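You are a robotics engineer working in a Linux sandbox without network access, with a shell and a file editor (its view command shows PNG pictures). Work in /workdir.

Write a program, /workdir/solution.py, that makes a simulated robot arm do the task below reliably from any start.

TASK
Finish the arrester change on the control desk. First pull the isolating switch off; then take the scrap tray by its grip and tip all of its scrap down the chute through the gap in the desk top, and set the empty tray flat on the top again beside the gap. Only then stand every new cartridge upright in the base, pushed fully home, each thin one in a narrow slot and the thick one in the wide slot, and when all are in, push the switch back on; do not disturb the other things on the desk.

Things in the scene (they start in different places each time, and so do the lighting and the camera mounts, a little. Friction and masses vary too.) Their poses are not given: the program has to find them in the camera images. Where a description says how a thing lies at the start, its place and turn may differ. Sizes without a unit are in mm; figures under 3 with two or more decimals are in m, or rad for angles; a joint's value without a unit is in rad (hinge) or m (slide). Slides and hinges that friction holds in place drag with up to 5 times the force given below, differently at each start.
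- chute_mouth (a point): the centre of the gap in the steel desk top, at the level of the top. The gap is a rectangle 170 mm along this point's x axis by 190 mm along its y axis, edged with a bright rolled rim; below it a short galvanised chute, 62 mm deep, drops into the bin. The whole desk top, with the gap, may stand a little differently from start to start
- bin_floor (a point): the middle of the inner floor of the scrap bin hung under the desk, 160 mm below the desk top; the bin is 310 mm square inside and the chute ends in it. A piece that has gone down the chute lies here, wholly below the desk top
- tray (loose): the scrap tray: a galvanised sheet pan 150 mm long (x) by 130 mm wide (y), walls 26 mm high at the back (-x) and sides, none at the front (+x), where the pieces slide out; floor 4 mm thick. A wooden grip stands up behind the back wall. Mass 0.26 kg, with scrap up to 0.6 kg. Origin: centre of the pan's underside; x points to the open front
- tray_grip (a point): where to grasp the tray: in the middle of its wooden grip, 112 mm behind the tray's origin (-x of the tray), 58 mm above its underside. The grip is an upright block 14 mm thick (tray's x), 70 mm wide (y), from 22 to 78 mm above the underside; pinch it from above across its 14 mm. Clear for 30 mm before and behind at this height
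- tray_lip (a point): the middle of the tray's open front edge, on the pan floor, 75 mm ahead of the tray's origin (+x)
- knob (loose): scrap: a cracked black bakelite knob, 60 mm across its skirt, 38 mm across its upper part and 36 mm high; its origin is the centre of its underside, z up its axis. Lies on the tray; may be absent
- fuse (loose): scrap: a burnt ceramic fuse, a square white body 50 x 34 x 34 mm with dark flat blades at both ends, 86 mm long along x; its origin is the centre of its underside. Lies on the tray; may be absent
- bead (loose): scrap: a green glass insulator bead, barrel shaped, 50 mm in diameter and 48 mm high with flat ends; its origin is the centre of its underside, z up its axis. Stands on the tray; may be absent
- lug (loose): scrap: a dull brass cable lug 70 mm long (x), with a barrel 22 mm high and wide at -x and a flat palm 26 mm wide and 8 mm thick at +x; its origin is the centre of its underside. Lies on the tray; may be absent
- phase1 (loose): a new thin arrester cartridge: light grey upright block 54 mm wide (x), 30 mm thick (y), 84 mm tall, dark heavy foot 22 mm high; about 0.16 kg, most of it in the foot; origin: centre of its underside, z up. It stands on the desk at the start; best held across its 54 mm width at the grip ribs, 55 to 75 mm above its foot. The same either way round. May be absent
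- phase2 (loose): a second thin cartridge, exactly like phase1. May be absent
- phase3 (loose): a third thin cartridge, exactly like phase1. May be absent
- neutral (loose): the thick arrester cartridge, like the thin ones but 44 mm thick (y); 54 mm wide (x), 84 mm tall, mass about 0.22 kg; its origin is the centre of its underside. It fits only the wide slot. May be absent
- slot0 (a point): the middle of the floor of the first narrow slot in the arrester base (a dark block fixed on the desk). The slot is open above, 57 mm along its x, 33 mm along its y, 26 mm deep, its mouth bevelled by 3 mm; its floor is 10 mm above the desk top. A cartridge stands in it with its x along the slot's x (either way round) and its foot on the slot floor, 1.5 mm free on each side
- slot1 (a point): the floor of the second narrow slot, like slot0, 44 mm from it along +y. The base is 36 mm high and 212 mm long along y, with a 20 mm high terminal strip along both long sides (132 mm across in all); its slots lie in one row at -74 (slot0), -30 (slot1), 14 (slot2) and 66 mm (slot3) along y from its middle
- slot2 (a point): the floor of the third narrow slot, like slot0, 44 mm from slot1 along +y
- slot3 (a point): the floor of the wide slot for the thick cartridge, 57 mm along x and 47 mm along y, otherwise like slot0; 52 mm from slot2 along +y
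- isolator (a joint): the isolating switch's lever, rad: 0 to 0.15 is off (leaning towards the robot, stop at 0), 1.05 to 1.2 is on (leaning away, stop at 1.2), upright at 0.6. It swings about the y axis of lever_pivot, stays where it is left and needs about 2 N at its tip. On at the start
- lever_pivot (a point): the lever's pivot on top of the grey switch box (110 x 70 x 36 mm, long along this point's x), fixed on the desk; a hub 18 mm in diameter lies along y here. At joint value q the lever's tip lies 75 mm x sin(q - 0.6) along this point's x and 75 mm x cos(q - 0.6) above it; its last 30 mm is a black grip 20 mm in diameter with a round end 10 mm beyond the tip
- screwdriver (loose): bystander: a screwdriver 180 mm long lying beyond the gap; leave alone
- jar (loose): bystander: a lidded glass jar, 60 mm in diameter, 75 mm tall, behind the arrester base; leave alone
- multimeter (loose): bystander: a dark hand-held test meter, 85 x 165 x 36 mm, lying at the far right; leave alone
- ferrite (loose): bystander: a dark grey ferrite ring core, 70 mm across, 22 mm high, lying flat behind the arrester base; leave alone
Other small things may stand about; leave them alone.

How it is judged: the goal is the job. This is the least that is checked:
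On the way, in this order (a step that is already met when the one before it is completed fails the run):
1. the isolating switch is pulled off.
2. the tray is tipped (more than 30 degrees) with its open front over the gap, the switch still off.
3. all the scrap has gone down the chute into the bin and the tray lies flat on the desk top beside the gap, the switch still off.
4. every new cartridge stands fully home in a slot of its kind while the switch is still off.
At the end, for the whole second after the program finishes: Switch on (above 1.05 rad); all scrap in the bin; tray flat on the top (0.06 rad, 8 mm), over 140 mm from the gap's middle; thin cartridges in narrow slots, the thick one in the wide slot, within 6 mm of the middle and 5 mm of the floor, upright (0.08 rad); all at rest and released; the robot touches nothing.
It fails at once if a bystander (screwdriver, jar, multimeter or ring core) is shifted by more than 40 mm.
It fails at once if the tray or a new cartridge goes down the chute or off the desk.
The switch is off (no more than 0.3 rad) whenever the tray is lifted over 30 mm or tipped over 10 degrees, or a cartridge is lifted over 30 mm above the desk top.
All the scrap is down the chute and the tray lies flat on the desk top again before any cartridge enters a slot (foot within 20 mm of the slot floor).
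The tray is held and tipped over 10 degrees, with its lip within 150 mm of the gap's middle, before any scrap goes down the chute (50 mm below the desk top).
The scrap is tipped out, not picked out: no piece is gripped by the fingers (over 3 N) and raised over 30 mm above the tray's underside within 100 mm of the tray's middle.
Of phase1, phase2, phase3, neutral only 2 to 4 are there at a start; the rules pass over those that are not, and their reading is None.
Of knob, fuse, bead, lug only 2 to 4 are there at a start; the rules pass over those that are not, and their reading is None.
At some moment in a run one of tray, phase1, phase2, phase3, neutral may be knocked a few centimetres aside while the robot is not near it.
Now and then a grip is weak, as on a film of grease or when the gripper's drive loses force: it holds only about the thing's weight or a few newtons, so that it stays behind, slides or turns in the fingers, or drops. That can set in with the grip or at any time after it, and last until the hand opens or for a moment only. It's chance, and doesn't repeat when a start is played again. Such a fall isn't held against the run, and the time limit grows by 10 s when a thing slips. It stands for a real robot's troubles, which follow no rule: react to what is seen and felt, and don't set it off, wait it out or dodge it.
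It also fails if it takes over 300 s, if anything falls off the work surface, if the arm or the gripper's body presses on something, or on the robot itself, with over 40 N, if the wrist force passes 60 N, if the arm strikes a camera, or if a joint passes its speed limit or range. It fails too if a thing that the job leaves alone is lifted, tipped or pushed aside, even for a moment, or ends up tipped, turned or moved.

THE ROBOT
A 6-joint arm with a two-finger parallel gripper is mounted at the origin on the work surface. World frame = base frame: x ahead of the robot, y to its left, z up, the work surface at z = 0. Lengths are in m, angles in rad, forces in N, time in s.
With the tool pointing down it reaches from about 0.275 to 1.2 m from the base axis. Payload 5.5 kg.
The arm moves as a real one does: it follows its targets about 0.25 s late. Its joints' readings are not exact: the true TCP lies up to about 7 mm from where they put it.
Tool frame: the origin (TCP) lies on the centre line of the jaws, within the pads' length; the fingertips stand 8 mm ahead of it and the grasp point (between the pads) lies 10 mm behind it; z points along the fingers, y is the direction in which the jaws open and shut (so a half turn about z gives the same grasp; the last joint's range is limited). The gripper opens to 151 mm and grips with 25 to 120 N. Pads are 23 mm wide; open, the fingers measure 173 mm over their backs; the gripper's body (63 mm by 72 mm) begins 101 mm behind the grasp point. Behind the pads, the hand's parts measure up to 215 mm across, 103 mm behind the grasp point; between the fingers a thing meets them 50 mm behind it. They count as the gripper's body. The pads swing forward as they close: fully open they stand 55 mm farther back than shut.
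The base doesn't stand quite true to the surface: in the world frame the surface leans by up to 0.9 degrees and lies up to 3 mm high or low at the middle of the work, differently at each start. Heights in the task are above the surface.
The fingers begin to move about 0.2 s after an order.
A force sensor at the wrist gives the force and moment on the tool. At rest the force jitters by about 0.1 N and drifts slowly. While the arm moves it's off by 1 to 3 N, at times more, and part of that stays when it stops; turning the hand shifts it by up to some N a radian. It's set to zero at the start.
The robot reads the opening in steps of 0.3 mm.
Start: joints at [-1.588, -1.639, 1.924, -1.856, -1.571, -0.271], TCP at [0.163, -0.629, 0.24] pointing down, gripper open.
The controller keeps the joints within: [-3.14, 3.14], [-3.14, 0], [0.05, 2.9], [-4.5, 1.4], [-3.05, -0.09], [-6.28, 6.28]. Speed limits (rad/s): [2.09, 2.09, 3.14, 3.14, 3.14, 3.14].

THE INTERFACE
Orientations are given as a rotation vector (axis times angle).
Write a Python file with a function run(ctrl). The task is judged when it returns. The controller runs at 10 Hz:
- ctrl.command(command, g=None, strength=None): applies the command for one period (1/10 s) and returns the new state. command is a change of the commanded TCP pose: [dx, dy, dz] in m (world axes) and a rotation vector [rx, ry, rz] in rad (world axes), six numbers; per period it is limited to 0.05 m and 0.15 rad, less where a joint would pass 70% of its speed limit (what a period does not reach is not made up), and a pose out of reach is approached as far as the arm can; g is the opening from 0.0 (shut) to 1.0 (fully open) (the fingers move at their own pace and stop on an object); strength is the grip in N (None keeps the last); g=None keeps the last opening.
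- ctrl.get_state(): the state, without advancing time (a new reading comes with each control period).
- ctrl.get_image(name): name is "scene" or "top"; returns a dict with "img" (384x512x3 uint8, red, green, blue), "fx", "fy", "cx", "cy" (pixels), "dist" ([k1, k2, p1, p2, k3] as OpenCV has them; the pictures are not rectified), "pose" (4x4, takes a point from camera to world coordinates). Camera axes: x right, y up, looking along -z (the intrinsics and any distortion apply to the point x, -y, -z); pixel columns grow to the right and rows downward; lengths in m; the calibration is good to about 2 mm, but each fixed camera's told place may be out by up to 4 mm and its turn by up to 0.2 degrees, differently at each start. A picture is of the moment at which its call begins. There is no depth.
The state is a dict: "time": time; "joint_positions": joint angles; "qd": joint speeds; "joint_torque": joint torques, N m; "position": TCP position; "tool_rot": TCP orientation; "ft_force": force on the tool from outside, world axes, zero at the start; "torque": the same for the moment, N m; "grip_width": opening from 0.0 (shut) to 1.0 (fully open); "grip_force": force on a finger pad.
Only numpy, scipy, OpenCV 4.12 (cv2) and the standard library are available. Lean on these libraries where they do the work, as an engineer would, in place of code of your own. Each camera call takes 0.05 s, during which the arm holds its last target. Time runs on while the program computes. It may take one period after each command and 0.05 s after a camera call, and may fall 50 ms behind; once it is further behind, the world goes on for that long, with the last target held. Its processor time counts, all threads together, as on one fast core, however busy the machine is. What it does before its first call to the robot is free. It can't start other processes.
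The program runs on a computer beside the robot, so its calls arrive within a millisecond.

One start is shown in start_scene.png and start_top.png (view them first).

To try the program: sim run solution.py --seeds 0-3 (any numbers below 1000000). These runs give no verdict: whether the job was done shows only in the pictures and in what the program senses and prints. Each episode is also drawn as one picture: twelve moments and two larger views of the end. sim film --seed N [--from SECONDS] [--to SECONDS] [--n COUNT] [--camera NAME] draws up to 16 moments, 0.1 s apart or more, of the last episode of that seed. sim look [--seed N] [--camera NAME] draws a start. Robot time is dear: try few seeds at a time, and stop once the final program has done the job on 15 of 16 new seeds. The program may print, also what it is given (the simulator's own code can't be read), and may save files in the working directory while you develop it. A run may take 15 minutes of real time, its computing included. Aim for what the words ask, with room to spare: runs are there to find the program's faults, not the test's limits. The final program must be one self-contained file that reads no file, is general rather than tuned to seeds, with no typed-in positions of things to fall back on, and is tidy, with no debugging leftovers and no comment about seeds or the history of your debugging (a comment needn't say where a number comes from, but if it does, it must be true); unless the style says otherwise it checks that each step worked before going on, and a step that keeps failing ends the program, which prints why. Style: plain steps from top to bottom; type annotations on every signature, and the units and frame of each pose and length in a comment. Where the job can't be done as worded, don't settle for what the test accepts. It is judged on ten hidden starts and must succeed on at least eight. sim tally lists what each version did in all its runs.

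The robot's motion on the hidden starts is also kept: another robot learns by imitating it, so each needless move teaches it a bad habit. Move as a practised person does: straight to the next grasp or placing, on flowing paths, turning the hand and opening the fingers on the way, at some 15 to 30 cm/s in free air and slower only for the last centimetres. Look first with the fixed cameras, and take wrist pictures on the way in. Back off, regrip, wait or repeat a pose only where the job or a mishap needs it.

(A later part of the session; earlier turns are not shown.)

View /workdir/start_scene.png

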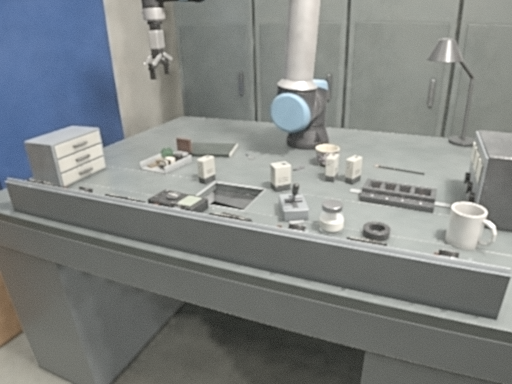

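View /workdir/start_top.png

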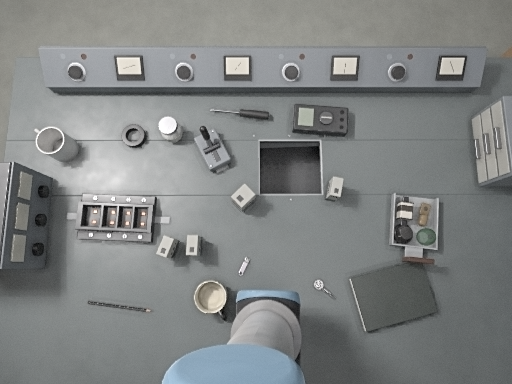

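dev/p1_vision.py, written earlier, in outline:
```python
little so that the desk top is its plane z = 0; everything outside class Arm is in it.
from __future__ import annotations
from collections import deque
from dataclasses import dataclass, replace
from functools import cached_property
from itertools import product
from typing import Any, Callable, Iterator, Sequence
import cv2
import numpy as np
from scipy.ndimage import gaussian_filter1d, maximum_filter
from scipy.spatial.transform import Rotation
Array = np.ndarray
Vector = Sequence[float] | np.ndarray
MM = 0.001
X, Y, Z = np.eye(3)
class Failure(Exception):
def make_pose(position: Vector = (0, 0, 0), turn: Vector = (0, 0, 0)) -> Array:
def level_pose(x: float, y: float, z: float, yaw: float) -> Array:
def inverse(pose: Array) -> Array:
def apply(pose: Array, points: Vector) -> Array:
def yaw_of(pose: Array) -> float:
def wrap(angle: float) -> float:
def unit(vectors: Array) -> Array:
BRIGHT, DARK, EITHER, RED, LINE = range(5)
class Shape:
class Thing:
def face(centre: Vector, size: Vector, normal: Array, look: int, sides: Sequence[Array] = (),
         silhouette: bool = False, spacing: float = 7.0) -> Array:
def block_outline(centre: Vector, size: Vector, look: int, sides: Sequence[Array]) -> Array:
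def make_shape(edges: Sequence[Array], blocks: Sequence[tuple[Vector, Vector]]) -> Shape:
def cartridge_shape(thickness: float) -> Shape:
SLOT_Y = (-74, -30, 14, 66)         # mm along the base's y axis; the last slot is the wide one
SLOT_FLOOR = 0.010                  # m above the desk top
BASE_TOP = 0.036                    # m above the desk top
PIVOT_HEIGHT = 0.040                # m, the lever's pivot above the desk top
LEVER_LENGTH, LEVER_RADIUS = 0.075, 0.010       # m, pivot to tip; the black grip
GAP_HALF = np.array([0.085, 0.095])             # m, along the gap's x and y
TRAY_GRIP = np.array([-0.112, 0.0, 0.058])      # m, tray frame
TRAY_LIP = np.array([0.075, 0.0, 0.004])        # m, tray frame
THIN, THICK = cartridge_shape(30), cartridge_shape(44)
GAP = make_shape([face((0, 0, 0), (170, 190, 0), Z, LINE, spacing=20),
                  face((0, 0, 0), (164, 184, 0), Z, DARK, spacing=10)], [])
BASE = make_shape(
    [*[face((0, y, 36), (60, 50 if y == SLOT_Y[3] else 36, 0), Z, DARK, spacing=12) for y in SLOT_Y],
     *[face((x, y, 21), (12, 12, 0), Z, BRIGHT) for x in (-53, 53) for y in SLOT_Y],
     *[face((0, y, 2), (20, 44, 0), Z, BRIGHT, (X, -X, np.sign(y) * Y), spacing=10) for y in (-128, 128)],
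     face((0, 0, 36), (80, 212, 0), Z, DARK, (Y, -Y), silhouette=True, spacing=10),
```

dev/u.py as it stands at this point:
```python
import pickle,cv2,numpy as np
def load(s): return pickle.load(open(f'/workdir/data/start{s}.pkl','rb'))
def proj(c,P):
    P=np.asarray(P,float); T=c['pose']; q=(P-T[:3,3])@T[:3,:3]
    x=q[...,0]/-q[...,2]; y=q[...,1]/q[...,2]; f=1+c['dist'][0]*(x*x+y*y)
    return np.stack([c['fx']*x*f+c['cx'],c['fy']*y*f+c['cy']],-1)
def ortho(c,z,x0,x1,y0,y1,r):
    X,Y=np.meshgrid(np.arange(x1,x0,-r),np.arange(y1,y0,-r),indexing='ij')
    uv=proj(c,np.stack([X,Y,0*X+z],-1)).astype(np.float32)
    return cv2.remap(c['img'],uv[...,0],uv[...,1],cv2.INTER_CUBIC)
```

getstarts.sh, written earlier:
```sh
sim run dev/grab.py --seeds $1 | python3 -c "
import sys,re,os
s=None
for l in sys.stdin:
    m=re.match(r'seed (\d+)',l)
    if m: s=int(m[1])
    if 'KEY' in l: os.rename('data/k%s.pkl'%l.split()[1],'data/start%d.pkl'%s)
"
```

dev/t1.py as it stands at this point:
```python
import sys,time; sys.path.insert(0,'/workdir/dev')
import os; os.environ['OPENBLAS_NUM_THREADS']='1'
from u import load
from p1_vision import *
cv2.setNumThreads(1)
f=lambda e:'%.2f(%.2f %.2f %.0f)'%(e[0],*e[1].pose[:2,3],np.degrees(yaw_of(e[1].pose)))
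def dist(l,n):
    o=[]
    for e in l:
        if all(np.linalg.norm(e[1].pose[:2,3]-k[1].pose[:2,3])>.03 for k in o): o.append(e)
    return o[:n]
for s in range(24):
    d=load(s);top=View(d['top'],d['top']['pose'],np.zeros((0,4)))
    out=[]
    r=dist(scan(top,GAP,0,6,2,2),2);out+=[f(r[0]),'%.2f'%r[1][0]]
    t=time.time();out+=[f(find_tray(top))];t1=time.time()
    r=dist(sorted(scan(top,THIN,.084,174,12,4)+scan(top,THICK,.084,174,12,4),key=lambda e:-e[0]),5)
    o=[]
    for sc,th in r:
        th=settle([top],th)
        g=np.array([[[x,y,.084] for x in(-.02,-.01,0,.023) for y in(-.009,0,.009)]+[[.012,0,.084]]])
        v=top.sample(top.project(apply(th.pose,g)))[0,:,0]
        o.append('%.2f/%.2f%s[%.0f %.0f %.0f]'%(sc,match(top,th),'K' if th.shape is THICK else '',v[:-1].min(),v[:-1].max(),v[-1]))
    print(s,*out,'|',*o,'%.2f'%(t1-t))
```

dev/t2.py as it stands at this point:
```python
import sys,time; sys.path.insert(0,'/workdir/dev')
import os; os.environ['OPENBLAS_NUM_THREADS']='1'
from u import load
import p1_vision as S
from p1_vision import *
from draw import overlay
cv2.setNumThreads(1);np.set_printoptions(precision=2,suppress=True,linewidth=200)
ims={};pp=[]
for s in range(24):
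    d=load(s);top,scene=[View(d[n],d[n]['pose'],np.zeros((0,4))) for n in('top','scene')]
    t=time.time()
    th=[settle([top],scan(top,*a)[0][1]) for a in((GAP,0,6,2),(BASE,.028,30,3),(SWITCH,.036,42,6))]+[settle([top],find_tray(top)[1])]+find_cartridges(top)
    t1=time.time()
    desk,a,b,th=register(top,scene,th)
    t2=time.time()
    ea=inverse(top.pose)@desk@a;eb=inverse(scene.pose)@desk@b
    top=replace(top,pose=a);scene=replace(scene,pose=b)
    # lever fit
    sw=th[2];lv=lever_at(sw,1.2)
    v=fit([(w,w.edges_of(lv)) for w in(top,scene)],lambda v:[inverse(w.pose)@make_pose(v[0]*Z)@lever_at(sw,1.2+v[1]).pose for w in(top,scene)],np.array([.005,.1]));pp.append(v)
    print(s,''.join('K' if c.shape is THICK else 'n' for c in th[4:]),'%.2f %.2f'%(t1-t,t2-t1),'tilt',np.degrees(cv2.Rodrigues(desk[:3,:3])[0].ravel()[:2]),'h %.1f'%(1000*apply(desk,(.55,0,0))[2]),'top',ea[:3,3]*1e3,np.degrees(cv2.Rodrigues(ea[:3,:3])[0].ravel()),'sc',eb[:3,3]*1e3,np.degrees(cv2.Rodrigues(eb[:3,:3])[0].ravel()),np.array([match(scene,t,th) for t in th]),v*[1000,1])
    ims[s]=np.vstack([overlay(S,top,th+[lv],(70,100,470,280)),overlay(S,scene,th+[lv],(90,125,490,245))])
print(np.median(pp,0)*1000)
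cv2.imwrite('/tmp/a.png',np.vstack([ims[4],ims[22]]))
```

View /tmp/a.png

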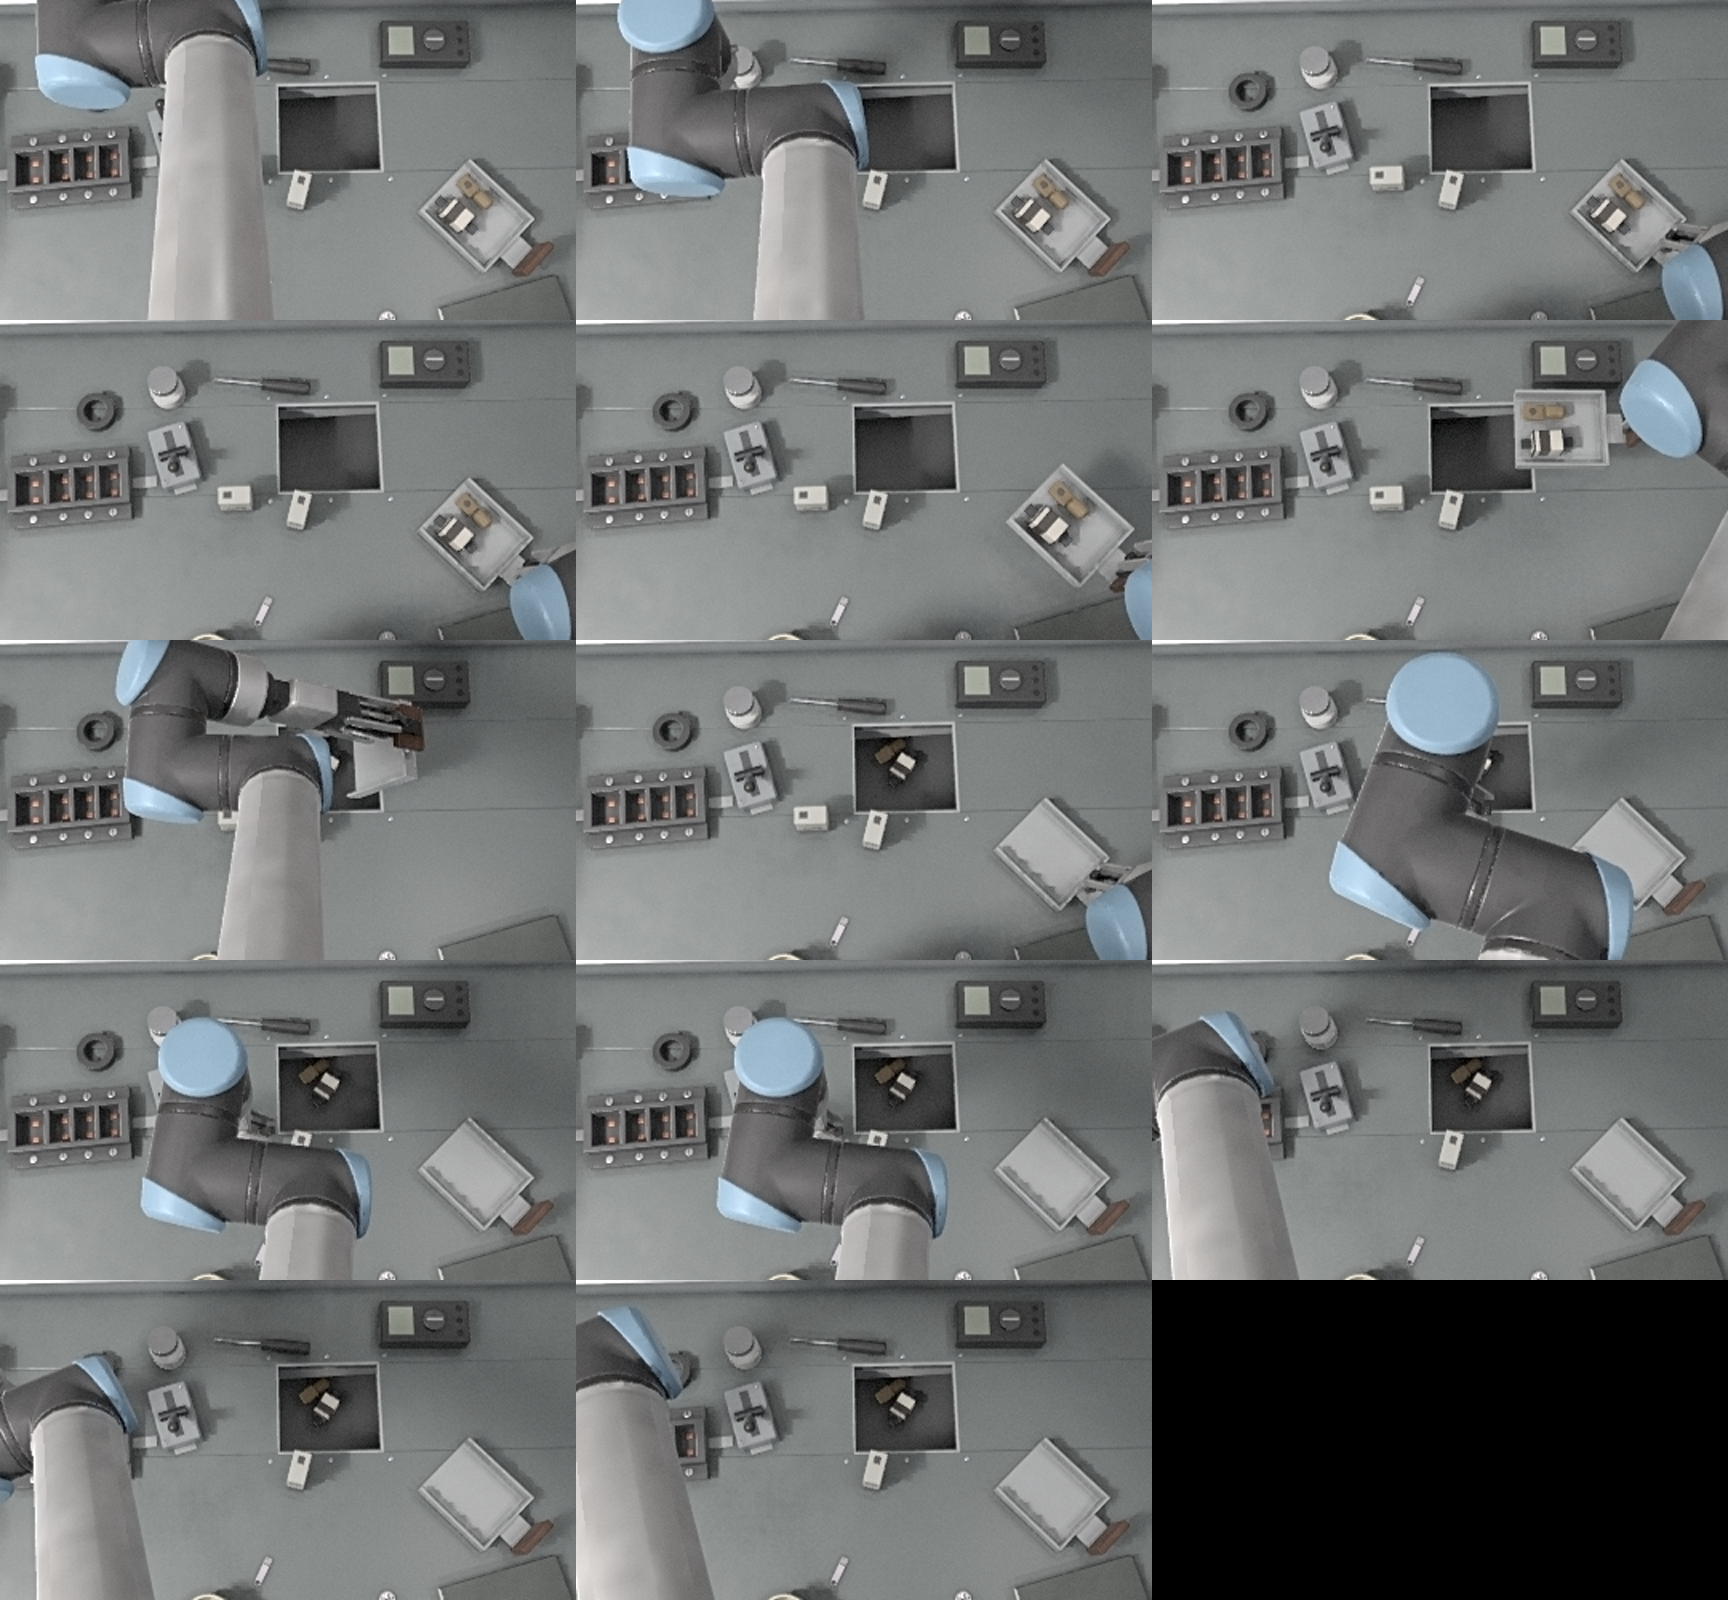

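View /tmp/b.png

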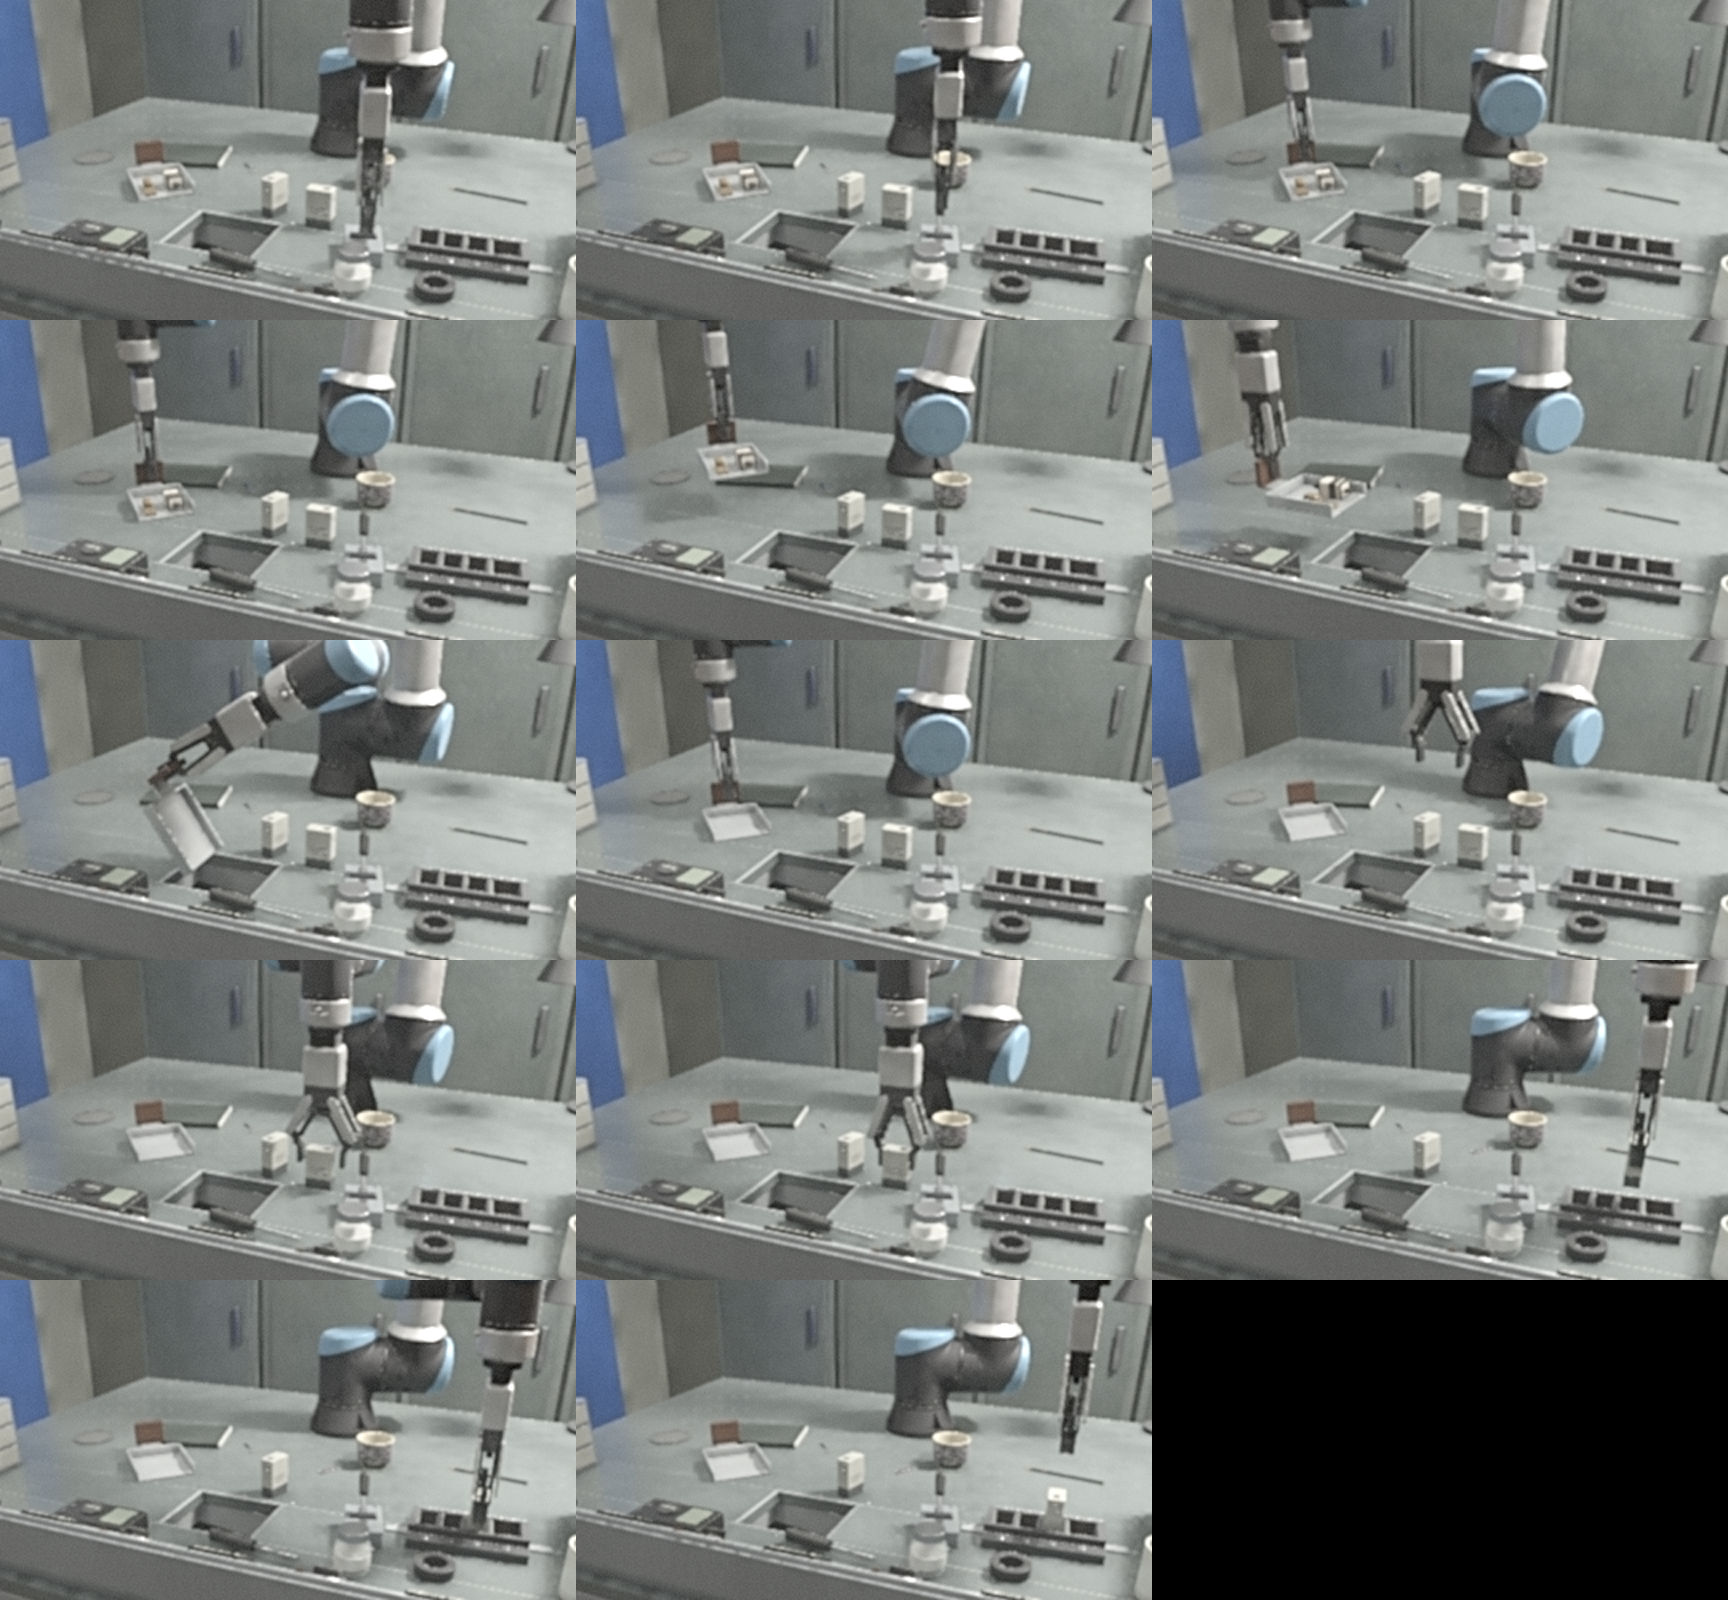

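```bash
cd /workdir; cat > dev/t4.py <<'E'
import sys,pickle; sys.path.insert(0,'/workdir/dev')
from p1_vision import *
np.set_printoptions(precision=1,suppress=True)
d=pickle.load(open('data/run0.pkl','rb'));desk=d['desk'];C=np.array([[0,1,0],[1,0,0],[0,0,-1.]])
print('stop in switch frame',apply(inverse(d['poses'][2]),d['log'][90]['m'][:3])*1e3, 'first touch',apply(inverse(d['poses'][2]),d['log'][65]['m'][:3])*1e3)
out=[]
for k in (19,21,23,13):
    n,st,im=d['imgs'][k];v=View(im,d['cams'][1],np.zeros((0,4)))
    H=inverse(desk)@make_pose(st['position'],st['tool_rot']);H[:3,:3]=H[:3,:3]@C.T
    z,x=np.mgrid[.2:-.06:-.0004,-.1:.1:.0004]
    out.append(cv2.remap(im['img'],v.project(apply(H,np.stack([x,0*x,z],-1))).astype(np.float32),None,cv2.INTER_CUBIC)[:,:,::-1].copy())
    for q in range(-5,20): cv2.putText(out[-1],'-%d'%(q*10) if 0 else str(q*10),(0,int((.2-q*.01)/.0004)+4),0,.35,(0,0,255))
    for q in range(-8,10,2): cv2.putText(out[-1],'|'+str(q*10),(int((.1+q*.01)/.0004),12),0,.35,(0,0,255))
    print(st['grip_width']*151)
cv2.imwrite('/tmp/a.png',np.hstack(out))
def dh(q):
    T=np.eye(4);o=[]
    for t,dd,a,al in zip(q,(.1807,0,0,.17415,.11985,.11655),(0,-.6127,-.57155,0,0,0),(np.pi/2,0,0,np.pi/2,-np.pi/2,0)):
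        T=T@make_pose(dd*Z,t*Z)@make_pose(a*X,al*X);o.append(T)
    return o
for i in (0,90,240,400):
    l=d['log'][i];T=make_pose(turn=np.pi*Z)@dh(l['joint_positions'])[-1];print(apply(inverse(T),l['position'])*1e3,l['joint_positions'],l['m'][3])
E
python3 dev/t4.py
```

View /tmp/a.png

```text
stop in switch frame [-13.5  -0.1 100.4] first touch [ 54.6  -0.  100.2]
78.50297745358091
78.50297745358091
53.359675066313
11.174801061007958
[  0.    0.4 274.5] [-1.6 -1.6  1.9 -1.9 -1.6 -0.3] -2.8877484410062646
[  0.4  -0.1 274.3] [ 0.1 -1.6  2.1 -2.1 -1.6  1.3] -2.8605822892669357
[  0.9   0.2 274.8] [-0.  -1.5  2.2 -2.4 -2.6 -0.1] -1.5699106892796744
[  0.3  -0.2 274.3] [ 0.4 -1.5  2.  -2.1 -1.6  1.9] -3.0686786146321348
```

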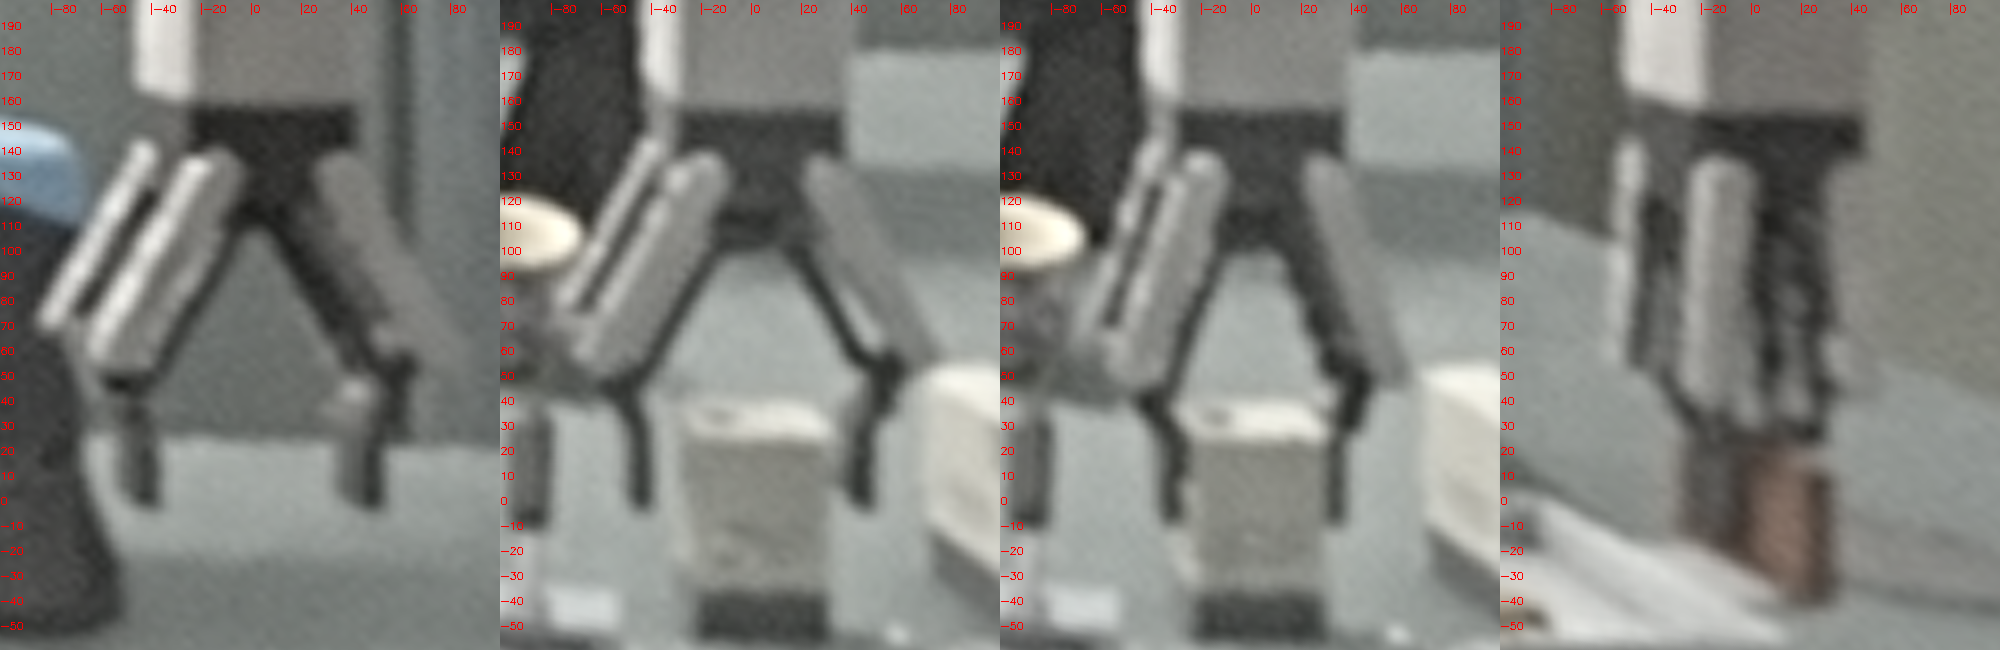

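```bash
cd /workdir; bash dev/getstarts.sh 24-47; cat > dev/t5.py <<'E'
import sys,time; sys.path.insert(0,'/workdir/dev')
import os; os.environ['OPENBLAS_NUM_THREADS']='1'
from u import load
from p1_vision import *
cv2.setNumThreads(1);np.set_printoptions(precision=0,suppress=True,linewidth=200)
def clear(p,things):
    o=9
    for t in things:
        q=apply(inverse(t.pose),p)[None];b=t.shape.boxes
        o=min(o,np.linalg.norm(np.maximum(np.maximum(b[:,:1]-q,q-b[:,1:]),0),axis=-1).min())
    return o
H=np.array([(s*x,y,z) for s in(1,-1) for x,w,z in((47,12,52),(47,12,70),(47,12,85),(58,15,92),(69,21,100),(69,21,115),(55,21,100),(40,21,100)) for y in np.linspace(-w,w,5)])*MM
R={}
for s in range(48):
    d=load(s);top,scene=[View(d[n],d[n]['pose'],np.zeros((0,4))) for n in('top','scene')]
    f=[scan(top,*a)[0] for a in((GAP,0,6,2),(BASE,.028,30,3),(SWITCH,.036,42,6))]+[find_tray(top)]
    th=[settle([top],x[1]) for x in f]
    th+=find_cartridges(top,th[3])
    desk,a,b,th=register(top,scene,th)
    R[s]=(desk,a,b,[t.pose for t in th],[t.shape is THICK for t in th[4:]])
    cs=th[4:]
    print(s,np.array([x[0] for x in f])*100,''.join('nK'[c.shape is THICK] for c in cs),'nb',np.array([clear(apply(c.pose,H),[o for o in cs if o is not c]) for c in cs])*1e3,'lever',min(clear(apply(c.pose,H),[lever_at(th[2],0)]) for c in cs)*1000//1,'tray',min(distance(c,th[3]) for c in cs)*1000//1,'mind',min(distance(c,o) for c in cs for o in cs if o is not c)*1000//1)
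import pickle;pickle.dump(R,open('data/layouts.pkl','wb'))
for i,n in enumerate(('gap','base','sw','tray')):
    P=np.array([[*r[3][i][:2,3]*1e3,np.degrees(yaw_of(r[3][i]))] for r in R.values()]);print(n,P.min(0),P.max(0))
P=np.array([p[:2,3]*1e3 for r in R.values() for p in r[3][4:]]);print(P.min(0),P.max(0))
ims=[]
for s in range(24,48):
    im=load(s)['top'];v=View(im,R[s][1],np.zeros((0,4)));i=im['img'][:,:,::-1].copy()
    for p,k in zip(R[s][3][4:],R[s][4]): cv2.circle(i,v.project(apply(p,(0,0,.084))).astype(int).tolist(),15,(0,0,255) if k else (0,255,0))
    for p in R[s][3][1:4]: cv2.arrowedLine(i,*v.project(apply(p,[(0,0,.03),(.06,0,.03)])).astype(int).tolist(),(255,0,255))
    ims.append(i[90:310,50:470])
cv2.imwrite('/tmp/a.png',np.vstack([np.hstack(ims[i*4:i*4+4]) for i in range(6)]))
E
python3 dev/t5.py
```

View /tmp/a.png

```text
0 [91. 79. 72. 84.] nn nb [68. 29.] lever 26.0 tray 313.0 mind 110.0
1 [89. 85. 68. 84.] Knnn nb [38. 70. 42. 61.] lever 41.0 tray 213.0 mind 95.0
2 [93. 84. 77. 86.] nnn nb [43. 39. 95.] lever 8.0 tray 141.0 mind 83.0
3 [93. 80. 72. 78.] nnKn nb [ 81.  41.  38. 106.] lever 48.0 tray 215.0 mind 113.0
4 [90. 82. 71. 66.] nn nb [ 74. 102.] lever 66.0 tray 377.0 mind 149.0
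5 [91. 74. 73. 74.] nnKn nb [ 97. 105.  70.  98.] lever 67.0 tray 182.0 mind 160.0
6 [83. 82. 74. 68.] nnKn nb [ 39.  10.  61. 150.] lever 32.0 tray 153.0 mind 81.0
7 [89. 79. 71. 72.] nnK nb [79. 90. 79.] lever 91.0 tray 200.0 mind 170.0
8 [81. 81. 75. 82.] nnn nb [142.  53.  53.] lever 45.0 tray 320.0 mind 119.0
9 [92. 71. 74. 72.] nK nb [111. 142.] lever 92.0 tray 315.0 mind 213.0
10 [93. 82. 67. 80.] nK nb [241. 263.] lever 168.0 tray 185.0 mind 329.0
11 [79. 83. 74. 77.] nK nb [179. 150.] lever 122.0 tray 219.0 mind 243.0
12 [85. 81. 70. 70.] nn nb [217. 207.] lever 82.0 tray 182.0 mind 299.0
13 [92. 81. 73. 76.] nK nb [39. 57.] lever 99.0 tray 428.0 mind 111.0
14 [93. 74. 76. 76.] nnn nb [ 61.  44. 374.] lever 114.0 tray 258.0 mind 111.0
15 [91. 69. 72. 67.] nK nb [188. 211.] lever 107.0 tray 308.0 mind 263.0
16 [86. 80. 81. 82.] nnK nb [57. 91. 85.] lever 7.0 tray 475.0 mind 135.0
17 [94. 87. 82. 74.] nK nb [119. 152.] lever 108.0 tray 399.0 mind 215.0
18 [78. 81. 75. 85.] nnKn nb [  8.   8. 175.  91.] lever 80.0 tray 151.0 mind 85.0
19 [89. 82. 70. 75.] nnK nb [175.  84.  77.] lever 77.0 tray 179.0 mind 148.0
20 [79. 81. 80. 61.] nK nb [139. 137.] lever 81.0 tray 258.0 mind 234.0
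21 [90. 64. 69. 86.] nnn nb [104.  74. 201.] lever 143.0 tray 192.0 mind 159.0
22 [91. 66. 72. 82.] nnK nb [68. 66. 83.] lever 121.0 tray 370.0 mind 153.0
23 [88. 87. 71. 82.] nnK nb [38. 38. 69.] lever 50.0 tray 287.0 mind 134.0
24 [95. 70. 72. 76.] nnK nb [ 64.  81. 118.] lever 98.0 tray 330.0 mind 124.0
25 [91. 79. 75. 78.] nKK nb [92. 71. 94.] lever 11.0 tray 501.0 mind 147.0
26 [92. 70. 75. 74.] nnnK nb [19. 69. 56. 37.] lever 43.0 tray 234.0 mind 98.0
27 [93. 78. 71. 80.] nnnK nb [51. 45. 37. 35.] lever 106.0 tray 189.0 mind 105.0
28 [87. 73. 69. 72.] nn nb [31. 31.] lever 66.0 tray 505.0 mind 68.0
29 [90. 70. 70. 84.] Knn nb [  9. 190.  12.] lever 70.0 tray 126.0 mind 94.0
30 [94. 79. 71. 76.] nnK nb [27. 19. 53.] lever 70.0 tray 237.0 mind 109.0
31 [88. 75. 67. 77.] nK nb [79. 62.] lever 152.0 tray 556.0 mind 152.0
32 [89. 75. 74. 81.] nnnK nb [53. 27. 37. 52.] lever 106.0 tray 181.0 mind 105.0
33 [92. 70. 81. 80.] nnnKK nb [ 15. 115.  15. 214. 152.] lever 15.0 tray 192.0 mind 99.0
34 [94. 66. 77. 63.] nK nb [163. 183.] lever 84.0 tray 168.0 mind 227.0
35 [90. 86. 75. 67.] nnK nb [24. 85. 29.] lever 61.0 tray 228.0 mind 117.0
36 [87. 74. 68. 77.] nnn nb [ 55. 173.  59.] lever 118.0 tray 176.0 mind 115.0
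37 [93. 71. 78. 81.] nK nb [334. 316.] lever 24.0 tray 240.0 mind 414.0
38 [90. 75. 72. 71.] nn nb [75. 66.] lever 25.0 tray 446.0 mind 111.0
39 [89. 79. 80. 79.] nnnKn nb [ 34.  29.  60.  99. 264.] lever 13.0 tray 208.0 mind 99.0
40 [95. 78. 71. 79.] nKn nb [ 55.  67. 144.] lever 149.0 tray 240.0 mind 111.0
41 [90. 74. 68. 74.] Kn nb [278. 266.] lever 156.0 tray 167.0 mind 341.0
42 [91. 72. 74. 74.] nnnKn nb [ 57.  44.  51.  63. 290.] lever 110.0 tray 181.0 mind 112.0
43 [86. 79. 74. 71.] nn nb [12. 35.] lever 20.0 tray 323.0 mind 88.0
44 [92. 78. 71. 84.] Kn nb [288. 276.] lever 68.0 tray 201.0 mind 330.0
45 [89. 79. 78. 82.] nnnK nb [ 22. 170.  33.  23.] lever 19.0 tray 240.0 mind 90.0
46 [92. 74. 72. 72.] nK nb [309. 300.] lever 159.0 tray 240.0 mind 394.0
47 [94. 79. 66. 79.] nnn nb [ 91.  96. 106.] lever 57.0 tray 198.0 mind 166.0
gap [594. -79.  -0.] [625. -20.   0.]
base [409. 249. -11.] [644. 479.  14.]
sw [548.  61. -25.] [708. 258.  36.]
tray [ 433. -437. -161.] [ 564. -225.  171.]
[ 303. -315.] [776. 334.]
```

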